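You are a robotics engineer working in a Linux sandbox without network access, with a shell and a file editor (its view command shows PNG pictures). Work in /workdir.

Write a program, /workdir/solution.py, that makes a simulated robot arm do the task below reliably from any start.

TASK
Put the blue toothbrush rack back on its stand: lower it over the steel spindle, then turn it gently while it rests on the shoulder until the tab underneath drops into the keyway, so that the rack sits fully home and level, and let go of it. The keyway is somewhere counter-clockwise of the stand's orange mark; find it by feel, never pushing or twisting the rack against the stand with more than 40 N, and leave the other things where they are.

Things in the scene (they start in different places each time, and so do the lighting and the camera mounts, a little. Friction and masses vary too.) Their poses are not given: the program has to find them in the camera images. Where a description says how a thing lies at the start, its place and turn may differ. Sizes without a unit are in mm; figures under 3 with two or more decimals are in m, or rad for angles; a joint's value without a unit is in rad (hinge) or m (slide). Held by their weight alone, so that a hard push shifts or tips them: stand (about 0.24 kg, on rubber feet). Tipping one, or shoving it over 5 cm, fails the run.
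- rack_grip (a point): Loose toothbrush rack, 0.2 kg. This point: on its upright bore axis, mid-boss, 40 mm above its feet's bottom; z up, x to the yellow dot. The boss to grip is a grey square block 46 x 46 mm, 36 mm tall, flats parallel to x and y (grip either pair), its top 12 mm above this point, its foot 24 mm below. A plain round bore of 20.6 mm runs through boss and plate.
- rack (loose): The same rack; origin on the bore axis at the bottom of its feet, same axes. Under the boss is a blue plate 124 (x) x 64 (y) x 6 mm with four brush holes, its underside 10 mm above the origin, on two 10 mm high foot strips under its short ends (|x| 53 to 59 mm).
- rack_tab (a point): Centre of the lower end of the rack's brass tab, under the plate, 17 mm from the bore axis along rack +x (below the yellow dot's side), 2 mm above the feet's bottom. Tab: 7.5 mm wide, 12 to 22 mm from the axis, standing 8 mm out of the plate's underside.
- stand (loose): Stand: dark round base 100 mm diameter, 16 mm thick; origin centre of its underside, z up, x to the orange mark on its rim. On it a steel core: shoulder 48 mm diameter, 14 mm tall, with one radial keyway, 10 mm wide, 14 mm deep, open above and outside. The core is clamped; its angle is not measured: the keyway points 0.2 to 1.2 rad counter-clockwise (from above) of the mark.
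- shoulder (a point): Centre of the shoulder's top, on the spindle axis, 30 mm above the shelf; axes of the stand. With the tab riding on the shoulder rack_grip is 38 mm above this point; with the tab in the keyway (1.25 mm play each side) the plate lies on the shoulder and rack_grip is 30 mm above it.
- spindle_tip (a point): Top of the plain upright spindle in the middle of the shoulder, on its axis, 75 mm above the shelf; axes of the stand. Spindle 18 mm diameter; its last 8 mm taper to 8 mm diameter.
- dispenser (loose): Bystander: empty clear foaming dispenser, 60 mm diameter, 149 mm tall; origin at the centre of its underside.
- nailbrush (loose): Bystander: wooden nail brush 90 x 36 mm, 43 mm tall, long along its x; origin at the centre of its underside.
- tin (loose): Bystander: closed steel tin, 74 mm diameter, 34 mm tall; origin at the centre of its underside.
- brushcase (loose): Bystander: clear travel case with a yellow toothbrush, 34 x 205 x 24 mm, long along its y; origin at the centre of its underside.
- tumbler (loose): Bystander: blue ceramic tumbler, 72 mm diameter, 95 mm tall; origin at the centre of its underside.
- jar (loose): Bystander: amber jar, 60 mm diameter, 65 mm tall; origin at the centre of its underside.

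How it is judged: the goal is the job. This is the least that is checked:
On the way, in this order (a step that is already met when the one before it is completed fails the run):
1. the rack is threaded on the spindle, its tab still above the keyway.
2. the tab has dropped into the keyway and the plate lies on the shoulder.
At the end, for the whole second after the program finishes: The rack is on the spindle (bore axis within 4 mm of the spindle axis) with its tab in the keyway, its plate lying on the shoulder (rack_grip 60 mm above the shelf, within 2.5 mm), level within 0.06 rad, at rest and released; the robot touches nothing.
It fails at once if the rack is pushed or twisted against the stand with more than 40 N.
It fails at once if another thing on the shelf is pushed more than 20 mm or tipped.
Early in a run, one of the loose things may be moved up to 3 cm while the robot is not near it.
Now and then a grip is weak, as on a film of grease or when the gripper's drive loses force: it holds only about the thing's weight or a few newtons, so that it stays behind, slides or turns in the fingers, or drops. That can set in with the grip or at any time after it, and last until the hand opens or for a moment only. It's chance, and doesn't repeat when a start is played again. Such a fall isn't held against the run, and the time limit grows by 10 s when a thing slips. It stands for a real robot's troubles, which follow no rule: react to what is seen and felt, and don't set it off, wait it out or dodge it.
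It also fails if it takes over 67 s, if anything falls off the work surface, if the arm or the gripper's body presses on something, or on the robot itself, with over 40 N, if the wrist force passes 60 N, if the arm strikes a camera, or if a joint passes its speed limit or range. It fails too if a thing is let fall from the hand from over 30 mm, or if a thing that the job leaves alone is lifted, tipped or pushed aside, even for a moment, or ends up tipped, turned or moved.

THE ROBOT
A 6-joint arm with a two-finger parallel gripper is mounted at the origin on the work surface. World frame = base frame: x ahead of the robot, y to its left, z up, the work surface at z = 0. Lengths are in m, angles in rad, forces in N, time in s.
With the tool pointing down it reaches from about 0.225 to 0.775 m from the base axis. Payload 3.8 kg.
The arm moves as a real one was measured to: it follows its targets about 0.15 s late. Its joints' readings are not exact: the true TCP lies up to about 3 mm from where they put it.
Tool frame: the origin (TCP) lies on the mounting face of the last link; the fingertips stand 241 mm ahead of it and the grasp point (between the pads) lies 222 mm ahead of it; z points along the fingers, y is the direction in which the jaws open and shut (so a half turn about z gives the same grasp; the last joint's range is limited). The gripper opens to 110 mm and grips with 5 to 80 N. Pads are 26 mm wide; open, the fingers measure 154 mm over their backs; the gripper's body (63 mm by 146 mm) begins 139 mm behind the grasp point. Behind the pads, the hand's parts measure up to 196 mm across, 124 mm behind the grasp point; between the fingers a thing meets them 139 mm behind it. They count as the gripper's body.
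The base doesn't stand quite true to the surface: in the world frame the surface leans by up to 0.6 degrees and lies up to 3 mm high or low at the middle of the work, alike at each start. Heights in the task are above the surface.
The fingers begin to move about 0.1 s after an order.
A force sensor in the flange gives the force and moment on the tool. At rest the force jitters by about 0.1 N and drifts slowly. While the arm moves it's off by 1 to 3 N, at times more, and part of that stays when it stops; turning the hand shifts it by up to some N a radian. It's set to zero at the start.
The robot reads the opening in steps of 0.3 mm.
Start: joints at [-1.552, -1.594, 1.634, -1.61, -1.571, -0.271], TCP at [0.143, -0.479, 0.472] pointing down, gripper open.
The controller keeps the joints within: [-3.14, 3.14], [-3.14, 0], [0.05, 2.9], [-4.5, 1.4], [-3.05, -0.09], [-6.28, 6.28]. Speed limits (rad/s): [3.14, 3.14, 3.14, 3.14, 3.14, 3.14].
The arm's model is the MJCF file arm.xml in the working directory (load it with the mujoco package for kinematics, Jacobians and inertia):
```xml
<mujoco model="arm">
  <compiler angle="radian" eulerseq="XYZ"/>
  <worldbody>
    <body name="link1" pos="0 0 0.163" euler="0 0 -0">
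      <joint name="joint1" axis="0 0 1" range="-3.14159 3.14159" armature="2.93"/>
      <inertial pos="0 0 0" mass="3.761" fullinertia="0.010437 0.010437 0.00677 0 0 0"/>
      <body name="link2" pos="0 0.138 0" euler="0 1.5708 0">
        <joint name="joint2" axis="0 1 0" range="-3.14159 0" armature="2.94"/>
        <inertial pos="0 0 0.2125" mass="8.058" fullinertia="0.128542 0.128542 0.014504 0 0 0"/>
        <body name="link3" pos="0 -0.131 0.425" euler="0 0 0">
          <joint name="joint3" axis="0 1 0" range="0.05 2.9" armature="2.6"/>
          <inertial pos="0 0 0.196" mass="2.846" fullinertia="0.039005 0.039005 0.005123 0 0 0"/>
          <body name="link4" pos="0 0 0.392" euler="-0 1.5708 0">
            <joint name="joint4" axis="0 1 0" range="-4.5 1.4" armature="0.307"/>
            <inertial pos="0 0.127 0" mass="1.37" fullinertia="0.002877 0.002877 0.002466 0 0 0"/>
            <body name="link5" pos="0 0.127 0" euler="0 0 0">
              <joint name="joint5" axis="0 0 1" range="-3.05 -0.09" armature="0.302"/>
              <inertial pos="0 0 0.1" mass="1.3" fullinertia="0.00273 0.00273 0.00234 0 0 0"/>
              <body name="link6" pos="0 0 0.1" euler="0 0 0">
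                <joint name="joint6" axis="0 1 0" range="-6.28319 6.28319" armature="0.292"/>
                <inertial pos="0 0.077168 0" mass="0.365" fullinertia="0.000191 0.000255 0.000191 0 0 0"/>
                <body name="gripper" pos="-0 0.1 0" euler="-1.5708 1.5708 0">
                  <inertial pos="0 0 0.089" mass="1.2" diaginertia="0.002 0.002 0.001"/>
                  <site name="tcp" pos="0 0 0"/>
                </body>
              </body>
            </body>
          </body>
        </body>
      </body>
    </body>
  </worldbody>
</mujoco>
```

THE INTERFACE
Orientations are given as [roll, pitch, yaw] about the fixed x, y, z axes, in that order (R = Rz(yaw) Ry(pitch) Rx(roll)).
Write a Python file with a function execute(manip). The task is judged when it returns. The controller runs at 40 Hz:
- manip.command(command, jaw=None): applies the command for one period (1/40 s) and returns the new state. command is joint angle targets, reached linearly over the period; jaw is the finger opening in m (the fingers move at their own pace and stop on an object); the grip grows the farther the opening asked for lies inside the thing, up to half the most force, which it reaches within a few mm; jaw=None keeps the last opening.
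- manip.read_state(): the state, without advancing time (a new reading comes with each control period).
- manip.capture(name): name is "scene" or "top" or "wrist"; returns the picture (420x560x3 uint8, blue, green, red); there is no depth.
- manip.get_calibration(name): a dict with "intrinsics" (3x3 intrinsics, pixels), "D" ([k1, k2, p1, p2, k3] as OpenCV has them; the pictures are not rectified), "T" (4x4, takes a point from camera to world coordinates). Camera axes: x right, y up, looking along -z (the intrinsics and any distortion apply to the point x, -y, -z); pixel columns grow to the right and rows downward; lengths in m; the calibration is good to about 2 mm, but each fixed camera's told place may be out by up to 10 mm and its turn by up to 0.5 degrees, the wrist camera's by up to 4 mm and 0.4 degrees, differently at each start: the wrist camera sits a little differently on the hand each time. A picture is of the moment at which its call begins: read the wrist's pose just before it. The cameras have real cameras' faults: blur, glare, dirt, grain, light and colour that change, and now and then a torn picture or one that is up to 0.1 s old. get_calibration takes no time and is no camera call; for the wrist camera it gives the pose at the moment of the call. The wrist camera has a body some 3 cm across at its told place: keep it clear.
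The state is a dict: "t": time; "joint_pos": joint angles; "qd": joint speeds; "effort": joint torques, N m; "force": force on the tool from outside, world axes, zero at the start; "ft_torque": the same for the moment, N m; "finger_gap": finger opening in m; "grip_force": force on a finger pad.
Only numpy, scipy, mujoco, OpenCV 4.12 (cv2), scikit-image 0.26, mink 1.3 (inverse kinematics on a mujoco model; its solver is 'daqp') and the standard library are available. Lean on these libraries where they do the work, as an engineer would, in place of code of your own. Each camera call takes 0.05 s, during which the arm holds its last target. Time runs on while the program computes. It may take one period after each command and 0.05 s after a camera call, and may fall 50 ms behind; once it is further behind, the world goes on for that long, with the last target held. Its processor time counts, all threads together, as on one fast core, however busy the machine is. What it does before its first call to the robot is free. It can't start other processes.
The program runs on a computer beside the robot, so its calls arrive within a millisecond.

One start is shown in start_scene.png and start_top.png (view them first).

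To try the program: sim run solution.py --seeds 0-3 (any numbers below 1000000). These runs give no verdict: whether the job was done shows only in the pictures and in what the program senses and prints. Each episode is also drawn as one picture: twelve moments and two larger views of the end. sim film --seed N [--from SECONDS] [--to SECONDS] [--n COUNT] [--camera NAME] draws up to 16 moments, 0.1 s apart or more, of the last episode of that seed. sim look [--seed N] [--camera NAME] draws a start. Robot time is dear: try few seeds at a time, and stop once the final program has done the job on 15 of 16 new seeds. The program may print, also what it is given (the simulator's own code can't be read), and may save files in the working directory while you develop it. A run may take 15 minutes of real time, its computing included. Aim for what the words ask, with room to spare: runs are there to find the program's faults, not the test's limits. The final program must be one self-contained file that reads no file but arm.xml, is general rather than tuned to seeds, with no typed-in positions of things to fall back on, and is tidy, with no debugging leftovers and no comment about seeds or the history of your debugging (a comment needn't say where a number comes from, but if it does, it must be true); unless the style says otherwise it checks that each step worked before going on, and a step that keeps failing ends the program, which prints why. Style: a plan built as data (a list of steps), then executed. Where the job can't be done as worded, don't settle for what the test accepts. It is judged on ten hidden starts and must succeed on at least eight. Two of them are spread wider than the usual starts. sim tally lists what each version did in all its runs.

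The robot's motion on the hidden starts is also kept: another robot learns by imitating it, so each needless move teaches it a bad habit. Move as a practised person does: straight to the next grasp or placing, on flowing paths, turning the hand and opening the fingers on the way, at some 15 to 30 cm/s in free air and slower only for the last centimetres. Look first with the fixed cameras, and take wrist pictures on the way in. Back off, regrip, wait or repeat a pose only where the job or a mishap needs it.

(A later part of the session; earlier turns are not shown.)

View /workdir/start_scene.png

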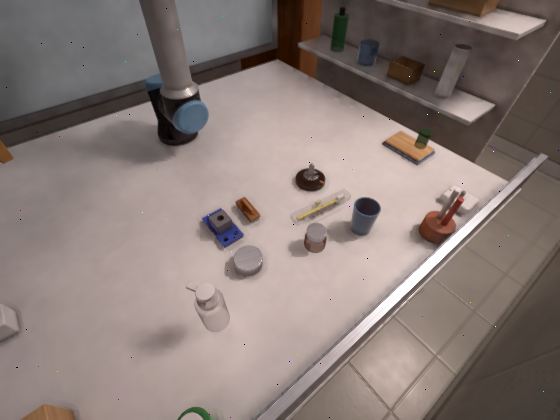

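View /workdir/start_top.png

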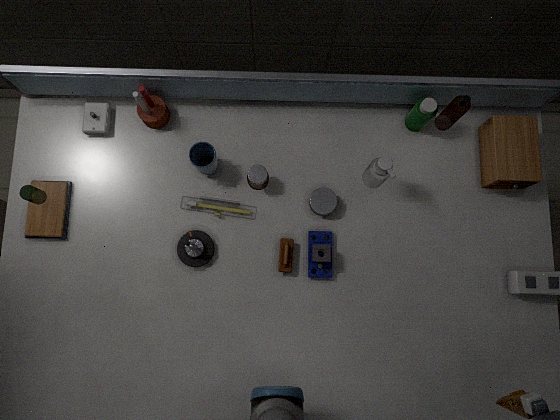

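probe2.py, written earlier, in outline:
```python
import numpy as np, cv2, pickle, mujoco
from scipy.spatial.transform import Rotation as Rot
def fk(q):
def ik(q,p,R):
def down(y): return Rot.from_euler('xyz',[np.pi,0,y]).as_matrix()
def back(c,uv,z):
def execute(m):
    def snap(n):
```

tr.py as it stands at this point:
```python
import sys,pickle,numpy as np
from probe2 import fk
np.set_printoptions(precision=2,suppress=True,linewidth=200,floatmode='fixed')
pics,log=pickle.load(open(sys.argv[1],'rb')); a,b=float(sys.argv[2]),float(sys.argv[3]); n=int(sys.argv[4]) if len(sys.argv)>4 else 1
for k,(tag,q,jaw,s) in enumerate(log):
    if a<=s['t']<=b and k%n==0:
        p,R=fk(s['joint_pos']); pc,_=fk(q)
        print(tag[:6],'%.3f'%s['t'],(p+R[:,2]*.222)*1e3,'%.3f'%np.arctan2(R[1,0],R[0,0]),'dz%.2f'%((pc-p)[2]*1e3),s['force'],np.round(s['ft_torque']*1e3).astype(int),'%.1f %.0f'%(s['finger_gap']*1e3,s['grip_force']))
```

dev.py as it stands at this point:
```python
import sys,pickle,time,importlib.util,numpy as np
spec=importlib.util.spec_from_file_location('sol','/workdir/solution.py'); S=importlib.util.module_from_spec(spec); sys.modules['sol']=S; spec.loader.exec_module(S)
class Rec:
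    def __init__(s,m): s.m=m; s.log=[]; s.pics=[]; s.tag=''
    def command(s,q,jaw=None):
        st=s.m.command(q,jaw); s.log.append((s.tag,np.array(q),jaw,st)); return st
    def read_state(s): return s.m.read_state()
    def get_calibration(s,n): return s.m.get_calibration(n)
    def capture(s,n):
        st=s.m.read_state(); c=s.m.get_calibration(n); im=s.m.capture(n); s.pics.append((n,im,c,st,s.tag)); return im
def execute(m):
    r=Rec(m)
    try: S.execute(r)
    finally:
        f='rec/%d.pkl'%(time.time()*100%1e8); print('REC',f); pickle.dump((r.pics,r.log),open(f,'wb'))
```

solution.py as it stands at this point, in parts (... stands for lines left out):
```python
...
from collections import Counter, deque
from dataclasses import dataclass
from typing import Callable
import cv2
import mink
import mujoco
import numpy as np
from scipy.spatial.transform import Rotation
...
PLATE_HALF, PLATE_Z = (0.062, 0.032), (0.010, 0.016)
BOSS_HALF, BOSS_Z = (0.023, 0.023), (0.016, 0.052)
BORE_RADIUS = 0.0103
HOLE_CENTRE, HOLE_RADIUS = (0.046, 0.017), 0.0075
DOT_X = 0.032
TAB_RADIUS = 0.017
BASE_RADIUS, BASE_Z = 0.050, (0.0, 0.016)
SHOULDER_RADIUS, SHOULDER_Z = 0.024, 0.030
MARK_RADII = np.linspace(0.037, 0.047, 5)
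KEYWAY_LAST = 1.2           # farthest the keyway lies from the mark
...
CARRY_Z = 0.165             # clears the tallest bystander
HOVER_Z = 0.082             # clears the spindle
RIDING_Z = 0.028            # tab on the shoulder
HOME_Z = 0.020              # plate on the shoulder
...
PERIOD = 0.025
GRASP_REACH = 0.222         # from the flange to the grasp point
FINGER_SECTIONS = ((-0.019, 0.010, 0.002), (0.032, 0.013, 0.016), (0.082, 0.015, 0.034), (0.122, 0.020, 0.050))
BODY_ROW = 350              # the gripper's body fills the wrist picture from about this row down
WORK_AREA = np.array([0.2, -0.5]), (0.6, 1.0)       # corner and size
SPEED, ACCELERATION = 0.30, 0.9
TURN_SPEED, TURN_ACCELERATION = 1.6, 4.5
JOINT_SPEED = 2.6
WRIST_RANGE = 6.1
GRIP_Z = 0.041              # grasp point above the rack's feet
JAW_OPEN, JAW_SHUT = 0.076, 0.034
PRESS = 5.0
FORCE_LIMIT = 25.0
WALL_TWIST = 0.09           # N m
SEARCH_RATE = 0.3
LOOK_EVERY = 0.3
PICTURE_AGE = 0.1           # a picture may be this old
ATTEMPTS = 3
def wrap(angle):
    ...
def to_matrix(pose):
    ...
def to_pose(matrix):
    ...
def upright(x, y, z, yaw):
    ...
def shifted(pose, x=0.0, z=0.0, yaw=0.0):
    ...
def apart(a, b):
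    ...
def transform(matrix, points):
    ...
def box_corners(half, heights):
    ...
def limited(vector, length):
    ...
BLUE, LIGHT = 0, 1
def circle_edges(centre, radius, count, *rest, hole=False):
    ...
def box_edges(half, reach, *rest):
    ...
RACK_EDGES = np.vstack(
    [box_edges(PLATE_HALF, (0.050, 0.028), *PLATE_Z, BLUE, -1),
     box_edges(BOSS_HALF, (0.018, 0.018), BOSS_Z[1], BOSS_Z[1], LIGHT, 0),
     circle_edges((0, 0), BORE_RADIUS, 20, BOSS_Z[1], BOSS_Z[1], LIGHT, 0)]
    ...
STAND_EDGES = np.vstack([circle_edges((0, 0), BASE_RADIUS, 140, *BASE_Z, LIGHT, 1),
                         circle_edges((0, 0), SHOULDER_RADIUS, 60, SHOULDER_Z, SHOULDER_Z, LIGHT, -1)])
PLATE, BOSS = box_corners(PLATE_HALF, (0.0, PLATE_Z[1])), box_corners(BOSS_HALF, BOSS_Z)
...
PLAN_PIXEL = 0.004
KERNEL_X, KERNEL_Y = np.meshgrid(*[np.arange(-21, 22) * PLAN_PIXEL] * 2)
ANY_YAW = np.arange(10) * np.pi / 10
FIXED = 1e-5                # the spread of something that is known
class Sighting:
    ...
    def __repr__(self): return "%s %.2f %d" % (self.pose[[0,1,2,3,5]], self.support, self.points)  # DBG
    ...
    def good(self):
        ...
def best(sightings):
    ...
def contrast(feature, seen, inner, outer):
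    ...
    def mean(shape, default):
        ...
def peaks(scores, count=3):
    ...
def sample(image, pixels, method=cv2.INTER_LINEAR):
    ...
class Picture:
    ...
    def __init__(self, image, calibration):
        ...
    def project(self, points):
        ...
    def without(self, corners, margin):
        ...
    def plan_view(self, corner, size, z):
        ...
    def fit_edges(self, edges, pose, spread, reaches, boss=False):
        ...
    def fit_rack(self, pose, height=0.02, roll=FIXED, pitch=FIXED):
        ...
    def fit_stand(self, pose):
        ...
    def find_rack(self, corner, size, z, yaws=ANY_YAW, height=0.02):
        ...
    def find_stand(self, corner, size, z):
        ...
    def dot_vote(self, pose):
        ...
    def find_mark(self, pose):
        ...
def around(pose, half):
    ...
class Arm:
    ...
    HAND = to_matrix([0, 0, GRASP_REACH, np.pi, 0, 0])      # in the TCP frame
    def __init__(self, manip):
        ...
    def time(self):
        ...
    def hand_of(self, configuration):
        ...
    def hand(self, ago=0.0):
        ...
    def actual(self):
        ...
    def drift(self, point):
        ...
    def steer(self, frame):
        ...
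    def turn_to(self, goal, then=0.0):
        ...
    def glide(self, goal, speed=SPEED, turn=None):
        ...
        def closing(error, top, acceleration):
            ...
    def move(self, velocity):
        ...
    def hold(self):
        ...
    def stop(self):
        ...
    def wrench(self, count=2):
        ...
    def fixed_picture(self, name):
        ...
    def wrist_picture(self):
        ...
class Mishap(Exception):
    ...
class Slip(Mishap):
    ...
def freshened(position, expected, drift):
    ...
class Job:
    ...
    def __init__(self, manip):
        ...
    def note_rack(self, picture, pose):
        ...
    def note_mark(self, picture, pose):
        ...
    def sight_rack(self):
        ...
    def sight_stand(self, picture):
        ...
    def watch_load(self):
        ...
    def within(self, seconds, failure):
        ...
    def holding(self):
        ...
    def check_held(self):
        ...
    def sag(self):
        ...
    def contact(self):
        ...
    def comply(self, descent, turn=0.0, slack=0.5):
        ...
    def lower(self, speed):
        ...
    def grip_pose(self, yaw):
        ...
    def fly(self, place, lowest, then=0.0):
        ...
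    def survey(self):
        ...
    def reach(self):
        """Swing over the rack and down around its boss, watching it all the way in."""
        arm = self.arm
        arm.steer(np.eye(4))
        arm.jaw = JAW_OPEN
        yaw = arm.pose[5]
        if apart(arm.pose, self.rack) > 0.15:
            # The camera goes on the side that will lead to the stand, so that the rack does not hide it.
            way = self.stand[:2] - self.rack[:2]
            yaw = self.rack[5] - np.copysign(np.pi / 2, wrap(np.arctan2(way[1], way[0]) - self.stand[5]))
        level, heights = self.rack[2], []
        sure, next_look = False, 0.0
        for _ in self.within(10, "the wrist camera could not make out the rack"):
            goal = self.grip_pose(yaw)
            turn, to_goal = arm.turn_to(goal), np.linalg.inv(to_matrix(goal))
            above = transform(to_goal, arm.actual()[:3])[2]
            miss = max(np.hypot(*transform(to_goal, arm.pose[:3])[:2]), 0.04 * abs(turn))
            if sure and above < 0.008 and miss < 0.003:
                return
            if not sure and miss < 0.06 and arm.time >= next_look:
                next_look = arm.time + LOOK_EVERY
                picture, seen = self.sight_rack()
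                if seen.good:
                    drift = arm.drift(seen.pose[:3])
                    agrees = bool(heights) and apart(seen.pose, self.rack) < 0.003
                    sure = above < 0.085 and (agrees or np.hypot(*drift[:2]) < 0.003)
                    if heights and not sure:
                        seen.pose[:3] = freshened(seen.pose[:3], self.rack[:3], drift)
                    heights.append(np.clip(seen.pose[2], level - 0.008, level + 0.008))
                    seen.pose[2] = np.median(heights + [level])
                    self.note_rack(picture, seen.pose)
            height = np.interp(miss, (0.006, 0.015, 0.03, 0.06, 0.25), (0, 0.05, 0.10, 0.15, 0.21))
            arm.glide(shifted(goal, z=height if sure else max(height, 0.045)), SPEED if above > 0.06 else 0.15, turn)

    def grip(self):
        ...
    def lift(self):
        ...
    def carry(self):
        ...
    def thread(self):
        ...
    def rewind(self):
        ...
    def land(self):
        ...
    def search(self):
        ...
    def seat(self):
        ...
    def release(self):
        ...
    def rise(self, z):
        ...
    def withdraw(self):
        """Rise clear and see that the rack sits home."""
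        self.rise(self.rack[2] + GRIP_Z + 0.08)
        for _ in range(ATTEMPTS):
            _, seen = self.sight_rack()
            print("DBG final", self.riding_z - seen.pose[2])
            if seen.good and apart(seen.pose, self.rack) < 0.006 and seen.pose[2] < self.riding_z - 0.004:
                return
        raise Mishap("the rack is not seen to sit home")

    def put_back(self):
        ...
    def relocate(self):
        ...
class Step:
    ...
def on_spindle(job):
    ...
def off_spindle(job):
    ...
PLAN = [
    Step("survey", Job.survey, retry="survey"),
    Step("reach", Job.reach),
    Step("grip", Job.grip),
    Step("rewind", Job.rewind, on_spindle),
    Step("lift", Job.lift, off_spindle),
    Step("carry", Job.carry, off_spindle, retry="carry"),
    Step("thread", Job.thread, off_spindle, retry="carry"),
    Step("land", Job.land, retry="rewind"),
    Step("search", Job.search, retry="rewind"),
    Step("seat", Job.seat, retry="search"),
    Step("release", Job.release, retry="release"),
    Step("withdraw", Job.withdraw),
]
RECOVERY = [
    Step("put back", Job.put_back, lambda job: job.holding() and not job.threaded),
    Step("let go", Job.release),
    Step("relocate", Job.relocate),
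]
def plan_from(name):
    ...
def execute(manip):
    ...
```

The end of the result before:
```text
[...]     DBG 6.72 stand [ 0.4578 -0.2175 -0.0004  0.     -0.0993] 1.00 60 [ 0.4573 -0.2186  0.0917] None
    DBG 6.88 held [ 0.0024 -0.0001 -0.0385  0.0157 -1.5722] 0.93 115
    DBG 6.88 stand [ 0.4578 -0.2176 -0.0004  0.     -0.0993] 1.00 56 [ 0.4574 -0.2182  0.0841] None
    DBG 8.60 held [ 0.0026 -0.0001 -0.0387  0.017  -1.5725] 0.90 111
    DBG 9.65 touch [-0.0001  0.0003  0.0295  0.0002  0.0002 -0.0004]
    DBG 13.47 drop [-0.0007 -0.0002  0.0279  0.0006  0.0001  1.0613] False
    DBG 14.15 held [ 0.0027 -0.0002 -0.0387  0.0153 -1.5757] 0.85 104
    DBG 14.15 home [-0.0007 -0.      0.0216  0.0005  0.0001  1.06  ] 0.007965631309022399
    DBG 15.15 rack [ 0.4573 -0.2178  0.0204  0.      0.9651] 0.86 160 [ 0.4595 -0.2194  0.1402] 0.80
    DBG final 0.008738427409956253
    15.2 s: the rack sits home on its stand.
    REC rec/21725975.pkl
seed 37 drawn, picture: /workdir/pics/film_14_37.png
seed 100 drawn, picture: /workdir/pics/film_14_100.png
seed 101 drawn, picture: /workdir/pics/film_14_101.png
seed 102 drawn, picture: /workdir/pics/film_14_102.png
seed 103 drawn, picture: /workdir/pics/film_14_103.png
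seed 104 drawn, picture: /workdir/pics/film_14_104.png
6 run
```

```bash
cd /workdir; cat > st.py <<'E'
import sys,pickle,numpy as np,re
from probe2 import fk
txt=open(sys.argv[1]).read()
for blk in re.split(r'(?m)^(?=seed \d+: )',txt)[1:]:
    f=re.search(r'REC (\S+)',blk).group(1); pics,log=pickle.load(open(f,'rb'))
    print(blk.split('\n')[0][:60],re.search(r"\{.*\}",blk).group(0),f)
    o=''
    for tag in dict.fromkeys(l[0] for l in log):
        L=[l[3] for l in log if l[0]==tag]; o+=' %s %.1fs Fz%.0f'%(tag[:4],len(L)/40,max(s['force'][2] for s in L))
    g=[l[3]['grip_force'] for l in log if l[0] in('lift','carry','thread','land','search','seat')]
    print('   ',o,'| grip min %.0f'%min(g or [0]))
    H=[float(m.group(1)) for m in re.finditer(r'held \[\s*\S+\s+\S+\s+(\S+)',blk)]
    print('    held z %.1f..%.1f'%(min(H)*1e3,max(H)*1e3),re.findall(r'final (\S{6})',blk),[l.strip() for l in blk.split('\n') if re.match(r'\s+(\d+\.\d s|Giving|Trace)',l)])
E
python st.py o.txt; python tr.py rec/21721768.pkl 3.7 4.4 2
```

```text
seed 37: ran (13.87 s, 0.07 s of it while the program comput {'wrist_N': 6.65, 'joint_speed': 0.37} rec/21720891.pkl
     reac 2.5s Fz3 grip 0.3s Fz5 lift 0.2s Fz6 carr 2.7s Fz1 thre 1.6s Fz-1 land 1.6s Fz2 sear 1.1s Fz7 seat 0.7s Fz4 rele 0.2s Fz7 with 0.8s Fz1 | grip min 40
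    held z -40.3..-39.4 ['0.0050'] ['12.5 s: the rack sits home on its stand.']
seed 100: ran (15.02 s, 0.07 s of it while the program compu {'wrist_N': 6.81, 'joint_speed': 0.29} rec/21721164.pkl
     reac 4.0s Fz4 grip 0.3s Fz6 lift 0.2s Fz7 carr 2.6s Fz0 thre 1.7s Fz-2 land 0.8s Fz3 sear 1.4s Fz7 seat 0.7s Fz3 rele 0.2s Fz6 with 0.8s Fz1 | grip min 40
    held z -41.1..-40.7 ['0.0076'] ['13.7 s: the rack sits home on its stand.']
seed 101: ran (13.46 s, 0.08 s of it while the program compu {'wrist_N': 11.42, 'joint_speed': 0.3} rec/21720903.pkl
     reac 2.3s Fz4 grip 0.3s Fz10 lift 0.2s Fz12 carr 2.1s Fz1 thre 1.6s Fz-1 land 1.4s Fz3 sear 1.7s Fz7 seat 0.7s Fz3 rele 0.2s Fz7 with 0.8s Fz2 | grip min 40
    held z -40.8..-40.1 ['0.0091'] ['12.1 s: the rack sits home on its stand.']
seed 102: ran (14.71 s, 0.08 s of it while the program compu {'wrist_N': 21.86, 'joint_speed': 0.32} rec/21721768.pkl
     reac 3.5s Fz2 grip 0.3s Fz19 lift 0.2s Fz22 carr 2.4s Fz1 thre 1.7s Fz-1 land 0.9s Fz2 sear 1.8s Fz6 seat 0.7s Fz3 rele 0.2s Fz6 with 0.8s Fz5 | grip min 41
    held z -40.0..-39.3 ['0.0069'] ['13.4 s: the rack sits home on its stand.']
seed 103: ran (14.37 s, 0.07 s of it while the program compu {'wrist_N': 6.38, 'joint_speed': 0.35} rec/21725534.pkl
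     reac 2.7s Fz3 grip 0.3s Fz6 lift 0.2s Fz7 carr 2.0s Fz1 thre 1.6s Fz-1 land 1.5s Fz3 sear 2.3s Fz6 seat 0.7s Fz3 rele 0.2s Fz6 with 0.8s Fz1 | grip min 40
    held z -39.9..-38.9 ['0.0085'] ['13.0 s: the rack sits home on its stand.']
seed 104: ran (16.5 s, 0.07 s of it while the program comput {'wrist_N': 7.83, 'joint_speed': 0.32} rec/21725975.pkl
     reac 3.4s Fz3 grip 0.3s Fz7 lift 0.2s Fz8 carr 2.3s Fz1 thre 1.6s Fz-1 land 1.0s Fz3 sear 3.8s Fz8 seat 0.7s Fz3 rele 0.2s Fz8 with 0.8s Fz1 | grip min 40
    held z -38.8..-38.1 ['0.0087'] ['15.2 s: the rack sits home on its stand.']
reach 3.708 [369.61 173.50  59.63] 1.684 dz-16.70 [0.62 0.13 0.06] [ 8  6 -2] 76.1 0
reach 3.758 [369.47 173.40  53.20] 1.684 dz-14.02 [0.53 0.23 0.79] [ 3 16  1] 76.1 0
reach 3.808 [369.38 173.34  47.64] 1.684 dz-10.98 [ 0.49  0.94 -0.73] [13 14 -3] 76.1 0
reach 3.858 [369.31 173.30  43.13] 1.684 dz-8.02 [ 0.44 -0.47 -0.26] [15  5 -8] 76.1 0
grip 3.908 [369.21 173.27  39.72] 1.684 dz-5.45 [ 0.47  0.25 -0.41] [13 18  0] 76.1 0
grip 3.958 [369.20 173.28  37.34] 1.684 dz-3.49 [ 0.73  0.48 -0.25] [21  7 -4] 76.1 0
grip 4.008 [369.27 173.26  35.81] 1.684 dz-2.15 [ 0.09 -0.32 -0.42] [13 10 -2] 72.9 0
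grip 4.058 [369.28 173.27  34.84] 1.684 dz-1.27 [-0.16 -0.04  3.70] [  9 -11   0] 59.1 2
grip 4.108 [369.70 173.31  34.53] 1.684 dz-0.99 [-2.75 -0.56 12.54] [-101 1090  -17] 44.4 43
grip 4.158 [369.77 173.31  34.42] 1.684 dz-0.89 [-5.73 -0.74 19.39] [-310 1980  -24] 44.1 42
lift 4.258 [369.83 173.32  34.38] 1.684 dz1.50 [-6.02 -0.27 20.39] [-317 2045  -10] 44.1 42
lift 4.308 [369.72 173.34  34.71] 1.684 dz6.66 [ 1.48  0.74 -0.11] [  81 -429  -13] 44.1 41
lift 4.358 [369.19 173.25  36.05] 1.684 dz12.83 [ 0.96  0.50 -4.01] [ 2 89  1] 44.1 41
```

```bash
cd /workdir; python - <<'E'
s=open('solution.py').read()
def rp(a,b):
    global s
    assert a in s,a
    s=s.replace(a,b)
rp("level, heights = self.rack[2], []\n        sure, next_look = False, 0.0","level = self.rack[2]\n        sure, sighted, next_look = False, False, 0.0")
rp("agrees = bool(heights) and","agrees = sighted and")
rp('''                    if heights and not sure:
                        seen.pose[:3] = freshened(seen.pose[:3], self.rack[:3], drift)
                    heights.append(np.clip(seen.pose[2], level - 0.008, level + 0.008))
                    seen.pose[2] = np.median(heights + [level])
                    self.note_rack(picture, seen.pose)
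''','''                    if sighted and not sure:
                        seen.pose[:2] = freshened(seen.pose[:2], self.rack[:2], drift[:2])
                    # On the way down an old picture shows the rack too low, never too high.
                    seen.pose[2] = np.clip(seen.pose[2], self.rack[2], level + 0.010)
                    self.note_rack(picture, seen.pose)
                    sighted = True
''')
rp("seen.pose[2] < self.riding_z - 0.004","seen.pose[2] < self.riding_z - 0.003")
open('solution.py','w').write(s)
E
cat > mkf.sh <<'E'
#!/bin/bash
# name tag delay jaw duration
python - "$@" <<'P'
import sys
n,tag,delay,jaw,dur=sys.argv[1:]
s=open('dev.py').read().replace("        st=s.m.command(q,jaw)",f"""        t=s.m.read_state()['t']
        if s.t0 is None and s.tag=='{tag}': s.t0=t+{delay}
        if s.t0 is not None and not s.over and t>=s.t0:
            if t>s.t0+{dur} or jaw>0.06: s.over=True
            else: jaw={jaw}
        st=s.m.command(q,jaw)""").replace("s.tag=''","s.tag=''; s.t0=None; s.over=False")
open(f'f_{n}.py','w').write(s)
P
E
chmod +x mkf.sh; ./mkf.sh stay grip 0 0.0462 99; ./mkf.sh drop carry 0.9 0.049 0.35; ./mkf.sh srch land 0.2 0.0458 99; ./mkf.sh thr thread 1.0 0.049 0.5
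(sim run f_stay.py --seeds 105 >o1.txt; sim run f_drop.py --seeds 106 > o2.txt;  sim run f_srch.py --seeds 107 > o3.txt; sim run f_thr.py --seeds 108 > o4.txt); cat o[1-4].txt > o.txt; python st.py o.txt; grep -v "stand \[" o.txt | cut -c1-130
```

```text
seed 105: ran (18.56 s, 0.08 s of it while the program compu {'wrist_N': 9.7, 'joint_speed': 0.28} rec/21737742.pkl
     reac 4.0s Fz2 grip 0.7s Fz8 lift 0.5s Fz10 put  0.3s Fz1 let  0.2s Fz-0 relo 0.1s Fz-0 carr 3.6s Fz0 thre 1.8s Fz-1 land 1.1s Fz3 sear 1.9s Fz6 seat 0.7s Fz2 rele 0.2s Fz6 with 0.8s Fz1 | grip min 0
    held z -76.5..-39.4 ['0.0081'] ['4.5 s, lift: the rack stayed behind', '17.2 s: the rack sits home on its stand.']
seed 106: ran (16.47 s, 0.07 s of it while the program compu {'wrist_N': 10.02, 'joint_speed': 0.69} rec/21743408.pkl
     reac 4.3s Fz3 grip 0.6s Fz9 lift 0.5s Fz10 carr 2.5s Fz2 let  0.2s Fz1 relo 0.1s Fz0 thre 1.7s Fz-2 land 1.4s Fz2 sear 0.9s Fz6 seat 0.7s Fz3 rele 0.2s Fz5 with 0.8s Fz2 | grip min 0
    held z -51.6..-37.6 ['0.0064'] ['5.2 s, carry: the rack is not between the fingers', '15.1 s: the rack sits home on its stand.']
seed 107: ran (18.77 s, 0.07 s of it while the program compu {'wrist_N': 13.15, 'joint_speed': 0.36} rec/21750344.pkl
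     reac 4.0s Fz3 grip 0.6s Fz12 lift 0.5s Fz14 put  0.3s Fz1 let  0.2s Fz0 relo 0.1s Fz-0 carr 2.6s Fz1 thre 1.6s Fz-1 land 1.0s Fz3 sear 3.6s Fz5 seat 0.7s Fz2 rele 0.2s Fz3 with 0.8s Fz2 | grip min 3
    held z -80.4..-41.1 ['0.0067'] ['4.5 s, lift: the rack stayed behind', '17.4 s: the rack sits home on its stand.']
seed 108: ran (33.5 s, 0.05 s of it while the program comput {'wrist_N': 12.4, 'joint_speed': 0.51} rec/21761789.pkl
     reac 3.3s Fz3 grip 0.3s Fz7 lift 0.2s Fz8 carr 2.2s Fz6 thre 8.3s Fz13 land 2.7s Fz2 sear 10.2s Fz7 seat 2.0s Fz7 rewi 1.9s Fz1 | grip min 0
    held z -70.6..-44.2 [] ['12.9 s, thread: the rack would not go down the spindle', '18.1 s, seat: the rack has not sunk into the keyway', '21.6 s, seat: the rack has not sunk into the keyway', '22.8 s, search: the keyway was not found', '32.0 s, seat: the rack has not sunk into the keyway', "Giving up: 'seat' failed 3 times."]
seed 105: ran (18.56 s, 0.08 s of it while the program computed)
  peaks (forces smoothed over 0.04 s; joint_speed as a share of its limit): {'wrist_N': 9.7, 'joint_speed': 0.28}
  printed:
    DBG top rack [ 0.5226  0.2013 -0.     -0.      0.4513] 0.93 195
    DBG 2.68 rack [ 0.5162  0.2077 -0.0098  0.      0.4806] 0.88 123 [0.4782 0.1201 0.2128] 0.40
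    DBG 2.98 rack [ 0.5098  0.1953 -0.0104  0.      0.4774] 0.90 184 [0.5066 0.1778 0.1797] 0.80
    DBG 3.28 rack [ 0.508   0.1886 -0.0022  0.      0.474 ] 0.86 172 [0.5128 0.1995 0.1184] 0.80
    DBG 4.21 held [ 0.0007  0.0039 -0.0397  0.068  -1.5664] 0.80 101
    DBG 4.51 held [ 0.0005  0.004  -0.0533  0.052  -1.5658] 0.87 114
    4.5 s, lift: the rack stayed behind
    DBG 4.83 held [ 0.0023  0.0043 -0.0765  0.0776 -1.5683] 0.81 120
    DBG 5.23 relocate wrist [ 0.5048  0.1866 -0.0012  0.      0.4775] 0.86 139 -6.245589601050483e-09
    DBG 5.28 rack [ 0.5048  0.1866 -0.0013  0.      0.4782] 0.86 138 [0.5069 0.1913 0.0792] 0.80
    DBG 6.06 held [ 0.0004  0.0042 -0.0409  0.0196 -1.5657] 0.83 105
    DBG 6.36 held [ 0.0003  0.0042 -0.0411  0.0198 -1.5657] 0.85 107
    DBG 6.96 held [ 0.0008  0.0041 -0.0394  0.0635 -1.5642] 0.73 92
    DBG 7.36 held [-0.0001  0.0042 -0.0415  0.0058 -1.5596] 0.88 111
    DBG 7.68 held [ 0.0004  0.004  -0.0418  0.0129 -1.5647] 0.84 106
    DBG 8.01 held [ 0.0002  0.0041 -0.041   0.0134 -1.5682] 0.87 110
    DBG 8.33 held [ 0.0002  0.0041 -0.0418  0.0066 -1.5626] 0.88 112
    DBG 8.63 held [-0.      0.0041 -0.0422  0.0009 -1.5612] 0.87 111
    DBG 8.78 held [-0.0001  0.0041 -0.0421 -0.0002 -1.5611] 0.86 109
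    DBG 8.96 held [-0.0002  0.0041 -0.042  -0.0008 -1.5612] 0.87 110
    DBG 9.26 held [-0.0001  0.0041 -0.0423  0.0001 -1.5597] 0.83 106
    DBG 9.58 held [-0.0001  0.0041 -0.0415  0.0078 -1.5609] 0.84 107
    DBG 9.88 held [-0.      0.0041 -0.0414  0.0085 -1.5632] 0.84 107
    DBG 10.21 held [ 0.0001  0.0041 -0.0418  0.0061 -1.5611] 0.88 112
    DBG 10.51 held [-0.      0.0041 -0.0419  0.0027 -1.5608] 0.91 115
    DBG 10.66 held [-0.0001  0.0041 -0.0419  0.0014 -1.5613] 0.91 115
    DBG 12.56 held [-0.0003  0.0041 -0.0418 -0.0009 -1.5635] 0.81 103
    DBG 13.68 touch [-0.0005 -0.0009  0.029   0.0002  0.0002 -0.0021]
    DBG 15.53 drop [ 0.0038 -0.0016  0.0274  0.0005  0.0003  0.4729] False
    DBG 16.21 held [-0.      0.0042 -0.0417  0.0055 -1.5625] 0.85 108
    DBG 16.21 home [ 0.0001 -0.0035  0.0212  0.0003  0.0002  0.4803] 0.007799485534229912
    DBG 17.21 rack [ 0.5573 -0.173   0.0204 -0.      0.5268] 0.85 163 [ 0.5605 -0.1711  0.1401] 0.80
    DBG final 0.008142393996641632
    17.2 s: the rack sits home on its stand.
    REC rec/21737742.pkl
seed 105 drawn, picture: /workdir/pics/film_15_105.png
1 run
seed 106: ran (16.47 s, 0.07 s of it while the program computed)
  peaks (forces smoothed over 0.04 s; joint_speed as a share of its limit): {'wrist_N': 10.02, 'joint_speed': 0.69}
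  printed:
    DBG top rack [ 0.6138 -0.3506 -0.     -0.      1.1634] 0.93 190
    DBG 1.70 rack [ 0.6273 -0.3436 -0.004  -0.      1.154 ] 0.88 98 [ 0.5235 -0.3759  0.2131] 0.40
    DBG 2.00 rack [ 0.6168 -0.3432 -0.0002 -0.      1.1711] 0.86 161 [ 0.5886 -0.3569  0.1865] 0.80
    DBG 2.30 rack [ 0.6167 -0.3432  0.0004 -0.      1.1734] 0.83 161 [ 0.6169 -0.3452  0.1293] 0.80
    DBG 2.60 rack [ 0.6164 -0.343   0.0019 -0.      1.172 ] 0.82 138 [ 0.6167 -0.3432  0.0936] 0.80
    DBG 3.40 held [ 0.0008  0.0008 -0.0406 -0.033   1.5697] 0.75 95
    DBG 3.70 held [ 0.0008  0.0008 -0.0404 -0.0362  1.5703] 0.77 97
    DBG 4.33 held [ 0.0004  0.0008 -0.0415 -0.0122  1.5703] 0.83 105
    DBG 4.75 held [ 0.0002  0.0008 -0.0409 -0.0103  1.5733] 0.86 108
    DBG 5.08 held [-0.0076  0.0045 -0.0516  0.1765  1.5741] 0.22 30
    5.2 s, carry: the rack is not between the fingers
    DBG 5.55 relocate wrist [ 0.531  -0.0968 -0.0036 -0.      0.6534] 0.91 123 1.425056894710508e-08
    DBG 5.92 rack [ 0.5289 -0.108  -0.0077 -0.      0.7033] 0.86 119 [ 0.5916 -0.039   0.2004] 0.40
    DBG 6.22 rack [ 0.5321 -0.0983 -0.0022 -0.      0.6591] 0.87 163 [ 0.5577 -0.0746  0.1816] 0.40
    DBG 6.53 rack [ 0.5304 -0.0988 -0.0098 -0.      0.69  ] 0.86 174 [ 0.5355 -0.0977  0.1287] 0.80
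    DBG 6.83 rack [ 0.5319 -0.0972 -0.0023 -0.      0.6728] 0.84 144 [ 0.5318 -0.0979  0.0919] 0.80
    DBG 7.62 held [ 0.001   0.0008 -0.0378 -0.0323  1.559 ] 0.79 99
    DBG 7.92 held [ 0.0012  0.0008 -0.0376 -0.0406  1.5604] 0.81 101
    DBG 8.25 held [ 0.001   0.0008 -0.0379 -0.0361  1.5606] 0.83 104
    DBG 8.55 held [ 0.0005  0.0007 -0.0389 -0.0046  1.5613] 0.89 110
    DBG 8.88 held [ 0.0006  0.0008 -0.0386 -0.012   1.5628] 0.80 98
    DBG 9.18 held [ 0.001   0.0007 -0.0382 -0.0325  1.5617] 0.86 106
    DBG 9.35 held [ 0.0009  0.0007 -0.0387 -0.0192  1.5614] 0.87 107
    DBG 11.10 held [ 0.0007  0.0007 -0.0389 -0.0123  1.5631] 0.86 106
    DBG 12.50 touch [-0.      0.0002  0.0271 -0.      0.0004  0.0016]
    DBG 13.45 drop [-0.0013 -0.0003  0.0256  0.0001  0.0007  0.2079] False
    DBG 14.12 held [ 0.0007  0.0007 -0.0387 -0.0106  1.56  ] 0.88 108
    DBG 14.12 home [-0.0005 -0.0003  0.0193  0.      0.0004  0.2075] 0.007780792961441831
    DBG 15.12 rack [ 0.609  -0.0002  0.0222 -0.     -0.0916] 0.81 154 [0.6089 0.0002 0.14  ] 0.80
    DBG final 0.0064411732317206614
    15.1 s: the rack sits home on its stand.
    REC rec/21743408.pkl
seed 106 drawn, picture: /workdir/pics/film_16_106.png
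1 run
seed 107: ran (18.77 s, 0.07 s of it while the program computed)
  peaks (forces smoothed over 0.04 s; joint_speed as a share of its limit): {'wrist_N': 13.15, 'joint_speed': 0.36}
  printed:
    DBG top rack [ 0.4447  0.1768 -0.     -0.     -0.0281] 0.85 177
    DBG 2.48 rack [ 0.4453  0.1927 -0.0095  0.     -0.0129] 0.80 131 [0.4057 0.0898 0.2136] 0.40
    DBG 2.77 rack [ 0.4481  0.17   -0.0066  0.     -0.0082] 0.82 169 [0.4322 0.1528 0.1875] 0.79
    DBG 3.08 rack [ 0.4519  0.1722 -0.0295  0.     -0.0031] 0.81 167 [0.445  0.1814 0.1306] 0.80
    DBG 3.38 rack [ 0.4484  0.1665 -0.0083  0.     -0.0056] 0.88 161 [0.4482 0.1716 0.0932] 0.80
    DBG 4.17 held [ 0.0028  0.0015 -0.0449  0.011  -1.5714] 0.82 101
    DBG 4.47 held [ 0.0029  0.0013 -0.0558  0.0165 -1.5687] 0.83 106
    4.5 s, lift: the rack stayed behind
    DBG 4.80 held [ 0.0025  0.0014 -0.0804  0.0096 -1.5672] 0.87 124
    DBG 5.20 relocate wrist [ 0.4474  0.1688 -0.0032  0.     -0.0012] 0.87 139 -1.2500338542054124e-08
    DBG 5.25 rack [ 0.4474  0.1688 -0.0031  0.     -0.0008] 0.85 136 [0.4486 0.1665 0.0785] 0.80
    DBG 6.03 held [ 0.0004 -0.     -0.0418  0.0097 -1.5727] 0.85 106
    DBG 6.33 held [ 0.0005  0.0014 -0.0422  0.0081 -1.5687] 0.84 106
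    DBG 6.95 held [ 0.0002  0.0014 -0.0414  0.0125 -1.5705] 0.90 113
    DBG 7.58 held [-0.0004  0.0014 -0.0412 -0.0003 -1.57  ] 0.83 104
    DBG 7.92 held [ 0.0001  0.0014 -0.0414  0.008  -1.5707] 0.91 115
    DBG 8.25 held [ 0.0002  0.0014 -0.0415  0.0115 -1.5687] 0.83 105
    DBG 8.55 held [ 0.0001  0.0015 -0.0411  0.0146 -1.569 ] 0.81 101
    DBG 8.88 held [-0.      0.0014 -0.042  -0.004  -1.5717] 0.78 98
    DBG 9.18 held [ 0.0003  0.0015 -0.0423  0.0048 -1.5692] 0.85 107
    DBG 9.35 held [ 0.0001  0.0015 -0.0421  0.0036 -1.5694] 0.86 108
    DBG 11.07 held [-0.0002  0.0015 -0.0427 -0.0114 -1.5713] 0.78 98
    DBG 12.12 touch [ 0.0001 -0.0003  0.0295  0.0001  0.0001 -0.002 ]
    DBG 15.72 drop [ 0.0018 -0.0001  0.0279  0.0003 -0.0004  1.0057] False
    DBG 16.43 held [-0.0001  0.0013 -0.042  -0.0031 -1.5635] 0.88 111
    DBG 16.43 home [ 0.0017 -0.0014  0.0223  0.0002 -0.0002  1.017 ] 0.007210966801379365
    DBG 17.43 rack [ 0.4504 -0.3198  0.0195 -0.      1.5138] 0.86 162 [ 0.4505 -0.3193  0.1384] 0.80
    DBG final 0.006795795485583768
    17.4 s: the rack sits home on its stand.
    REC rec/21750344.pkl
seed 107 drawn, picture: /workdir/pics/film_17_107.png
1 run
seed 108: ran (33.5 s, 0.05 s of it while the program computed)
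  peaks (forces smoothed over 0.04 s; joint_speed as a share of its limit): {'wrist_N': 12.4, 'joint_speed': 0.51}
  printed:
    DBG top rack [ 0.5469  0.1088 -0.     -0.     -0.1452] 0.91 191
    DBG 2.42 rack [ 0.5303  0.1189 -0.0131  0.     -0.1419] 0.65 123 [0.4943 0.0308 0.2132] 0.74
    DBG 2.73 rack [ 0.5253  0.1083 -0.0057  0.     -0.1381] 0.91 181 [0.5261 0.0876 0.1819] 0.80
    DBG 3.02 rack [ 0.5253  0.1076 -0.0042  0.     -0.1385] 0.90 177 [0.5281 0.111  0.1215] 0.80
    DBG 3.85 held [ 0.0002  0.     -0.0445  0.0164 -1.5702] 0.89 112
    DBG 4.15 held [ 0.0004  0.0001 -0.0443  0.0197 -1.5731] 0.87 110
    DBG 4.78 held [ 0.0001  0.0001 -0.0449  0.0116 -1.5698] 0.90 114
    DBG 5.22 held [ 0.0003  0.0001 -0.0448  0.0157 -1.5703] 0.87 110
    DBG 5.53 held [-0.0001  0.0002 -0.0442  0.0117 -1.57  ] 0.88 111
    DBG 5.85 held [ 0.0002  0.0001 -0.0448  0.0146 -1.5726] 0.91 115
    DBG 6.15 held [ 0.0003  0.0001 -0.0449  0.0166 -1.5748] 0.91 115
    DBG 6.40 held [ 0.0004  0.0001 -0.045   0.0176 -1.574 ] 0.93 117
    12.9 s, thread: the rack would not go down the spindle
    DBG 13.05 held [ 0.0003 -0.0042 -0.0706  0.0022 -1.5654] 0.70 92
    DBG 15.12 held [ 0.0004 -0.0041 -0.0706  0.0044 -1.5642] 0.73 97
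    DBG 16.70 touch [ 0.0015  0.0001  0.0294 -0.0001  0.0003  0.0029]
    DBG 17.52 drop [-0.0025 -0.0021  0.0279 -0.      0.0005  0.1527] False
    DBG 18.10 held [ 0.0004 -0.0041 -0.0704  0.0051 -1.565 ] 0.70 93
    DBG 18.10 home [ 0.0009 -0.0001  0.0274 -0.0011  0.0001  0.1832] 0.002040377431904744
    18.1 s, seat: the rack has not sunk into the keyway
    DBG 21.18 drop [-0.0025 -0.0041  0.0259 -0.0003  0.0003  1.0117] False
    DBG 21.55 held [-0.0004 -0.0038 -0.07   -0.0094 -1.5642] 0.66 88
    DBG 21.55 home [-0.0012 -0.0004  0.026  -0.0004  0.0004  1.045 ] 0.0034086116395010135
    21.6 s, seat: the rack has not sunk into the keyway
    22.8 s, search: the keyway was not found
    DBG 22.82 held [-0.0008 -0.0038 -0.0701 -0.0204 -1.5615] 0.69 94
    DBG 25.90 touch [-0.0018 -0.0003  0.0277 -0.0003 -0.0007 -0.1901]
    DBG 31.07 drop [-0.0059 -0.004   0.0262 -0.0007  0.0006  1.2559] False
    DBG 31.98 held [-0.0005 -0.0038 -0.0698 -0.0119 -1.5638] 0.74 99
    DBG 31.98 home [-0.0065  0.0001  0.0237 -0.0013  0.0014  1.2737] 0.0040249188797782665
    32.0 s, seat: the rack has not sunk into the keyway
    Giving up: 'seat' failed 3 times.
    REC rec/21761789.pkl
seed 108 drawn, picture: /workdir/pics/film_18_108.png
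1 run
```

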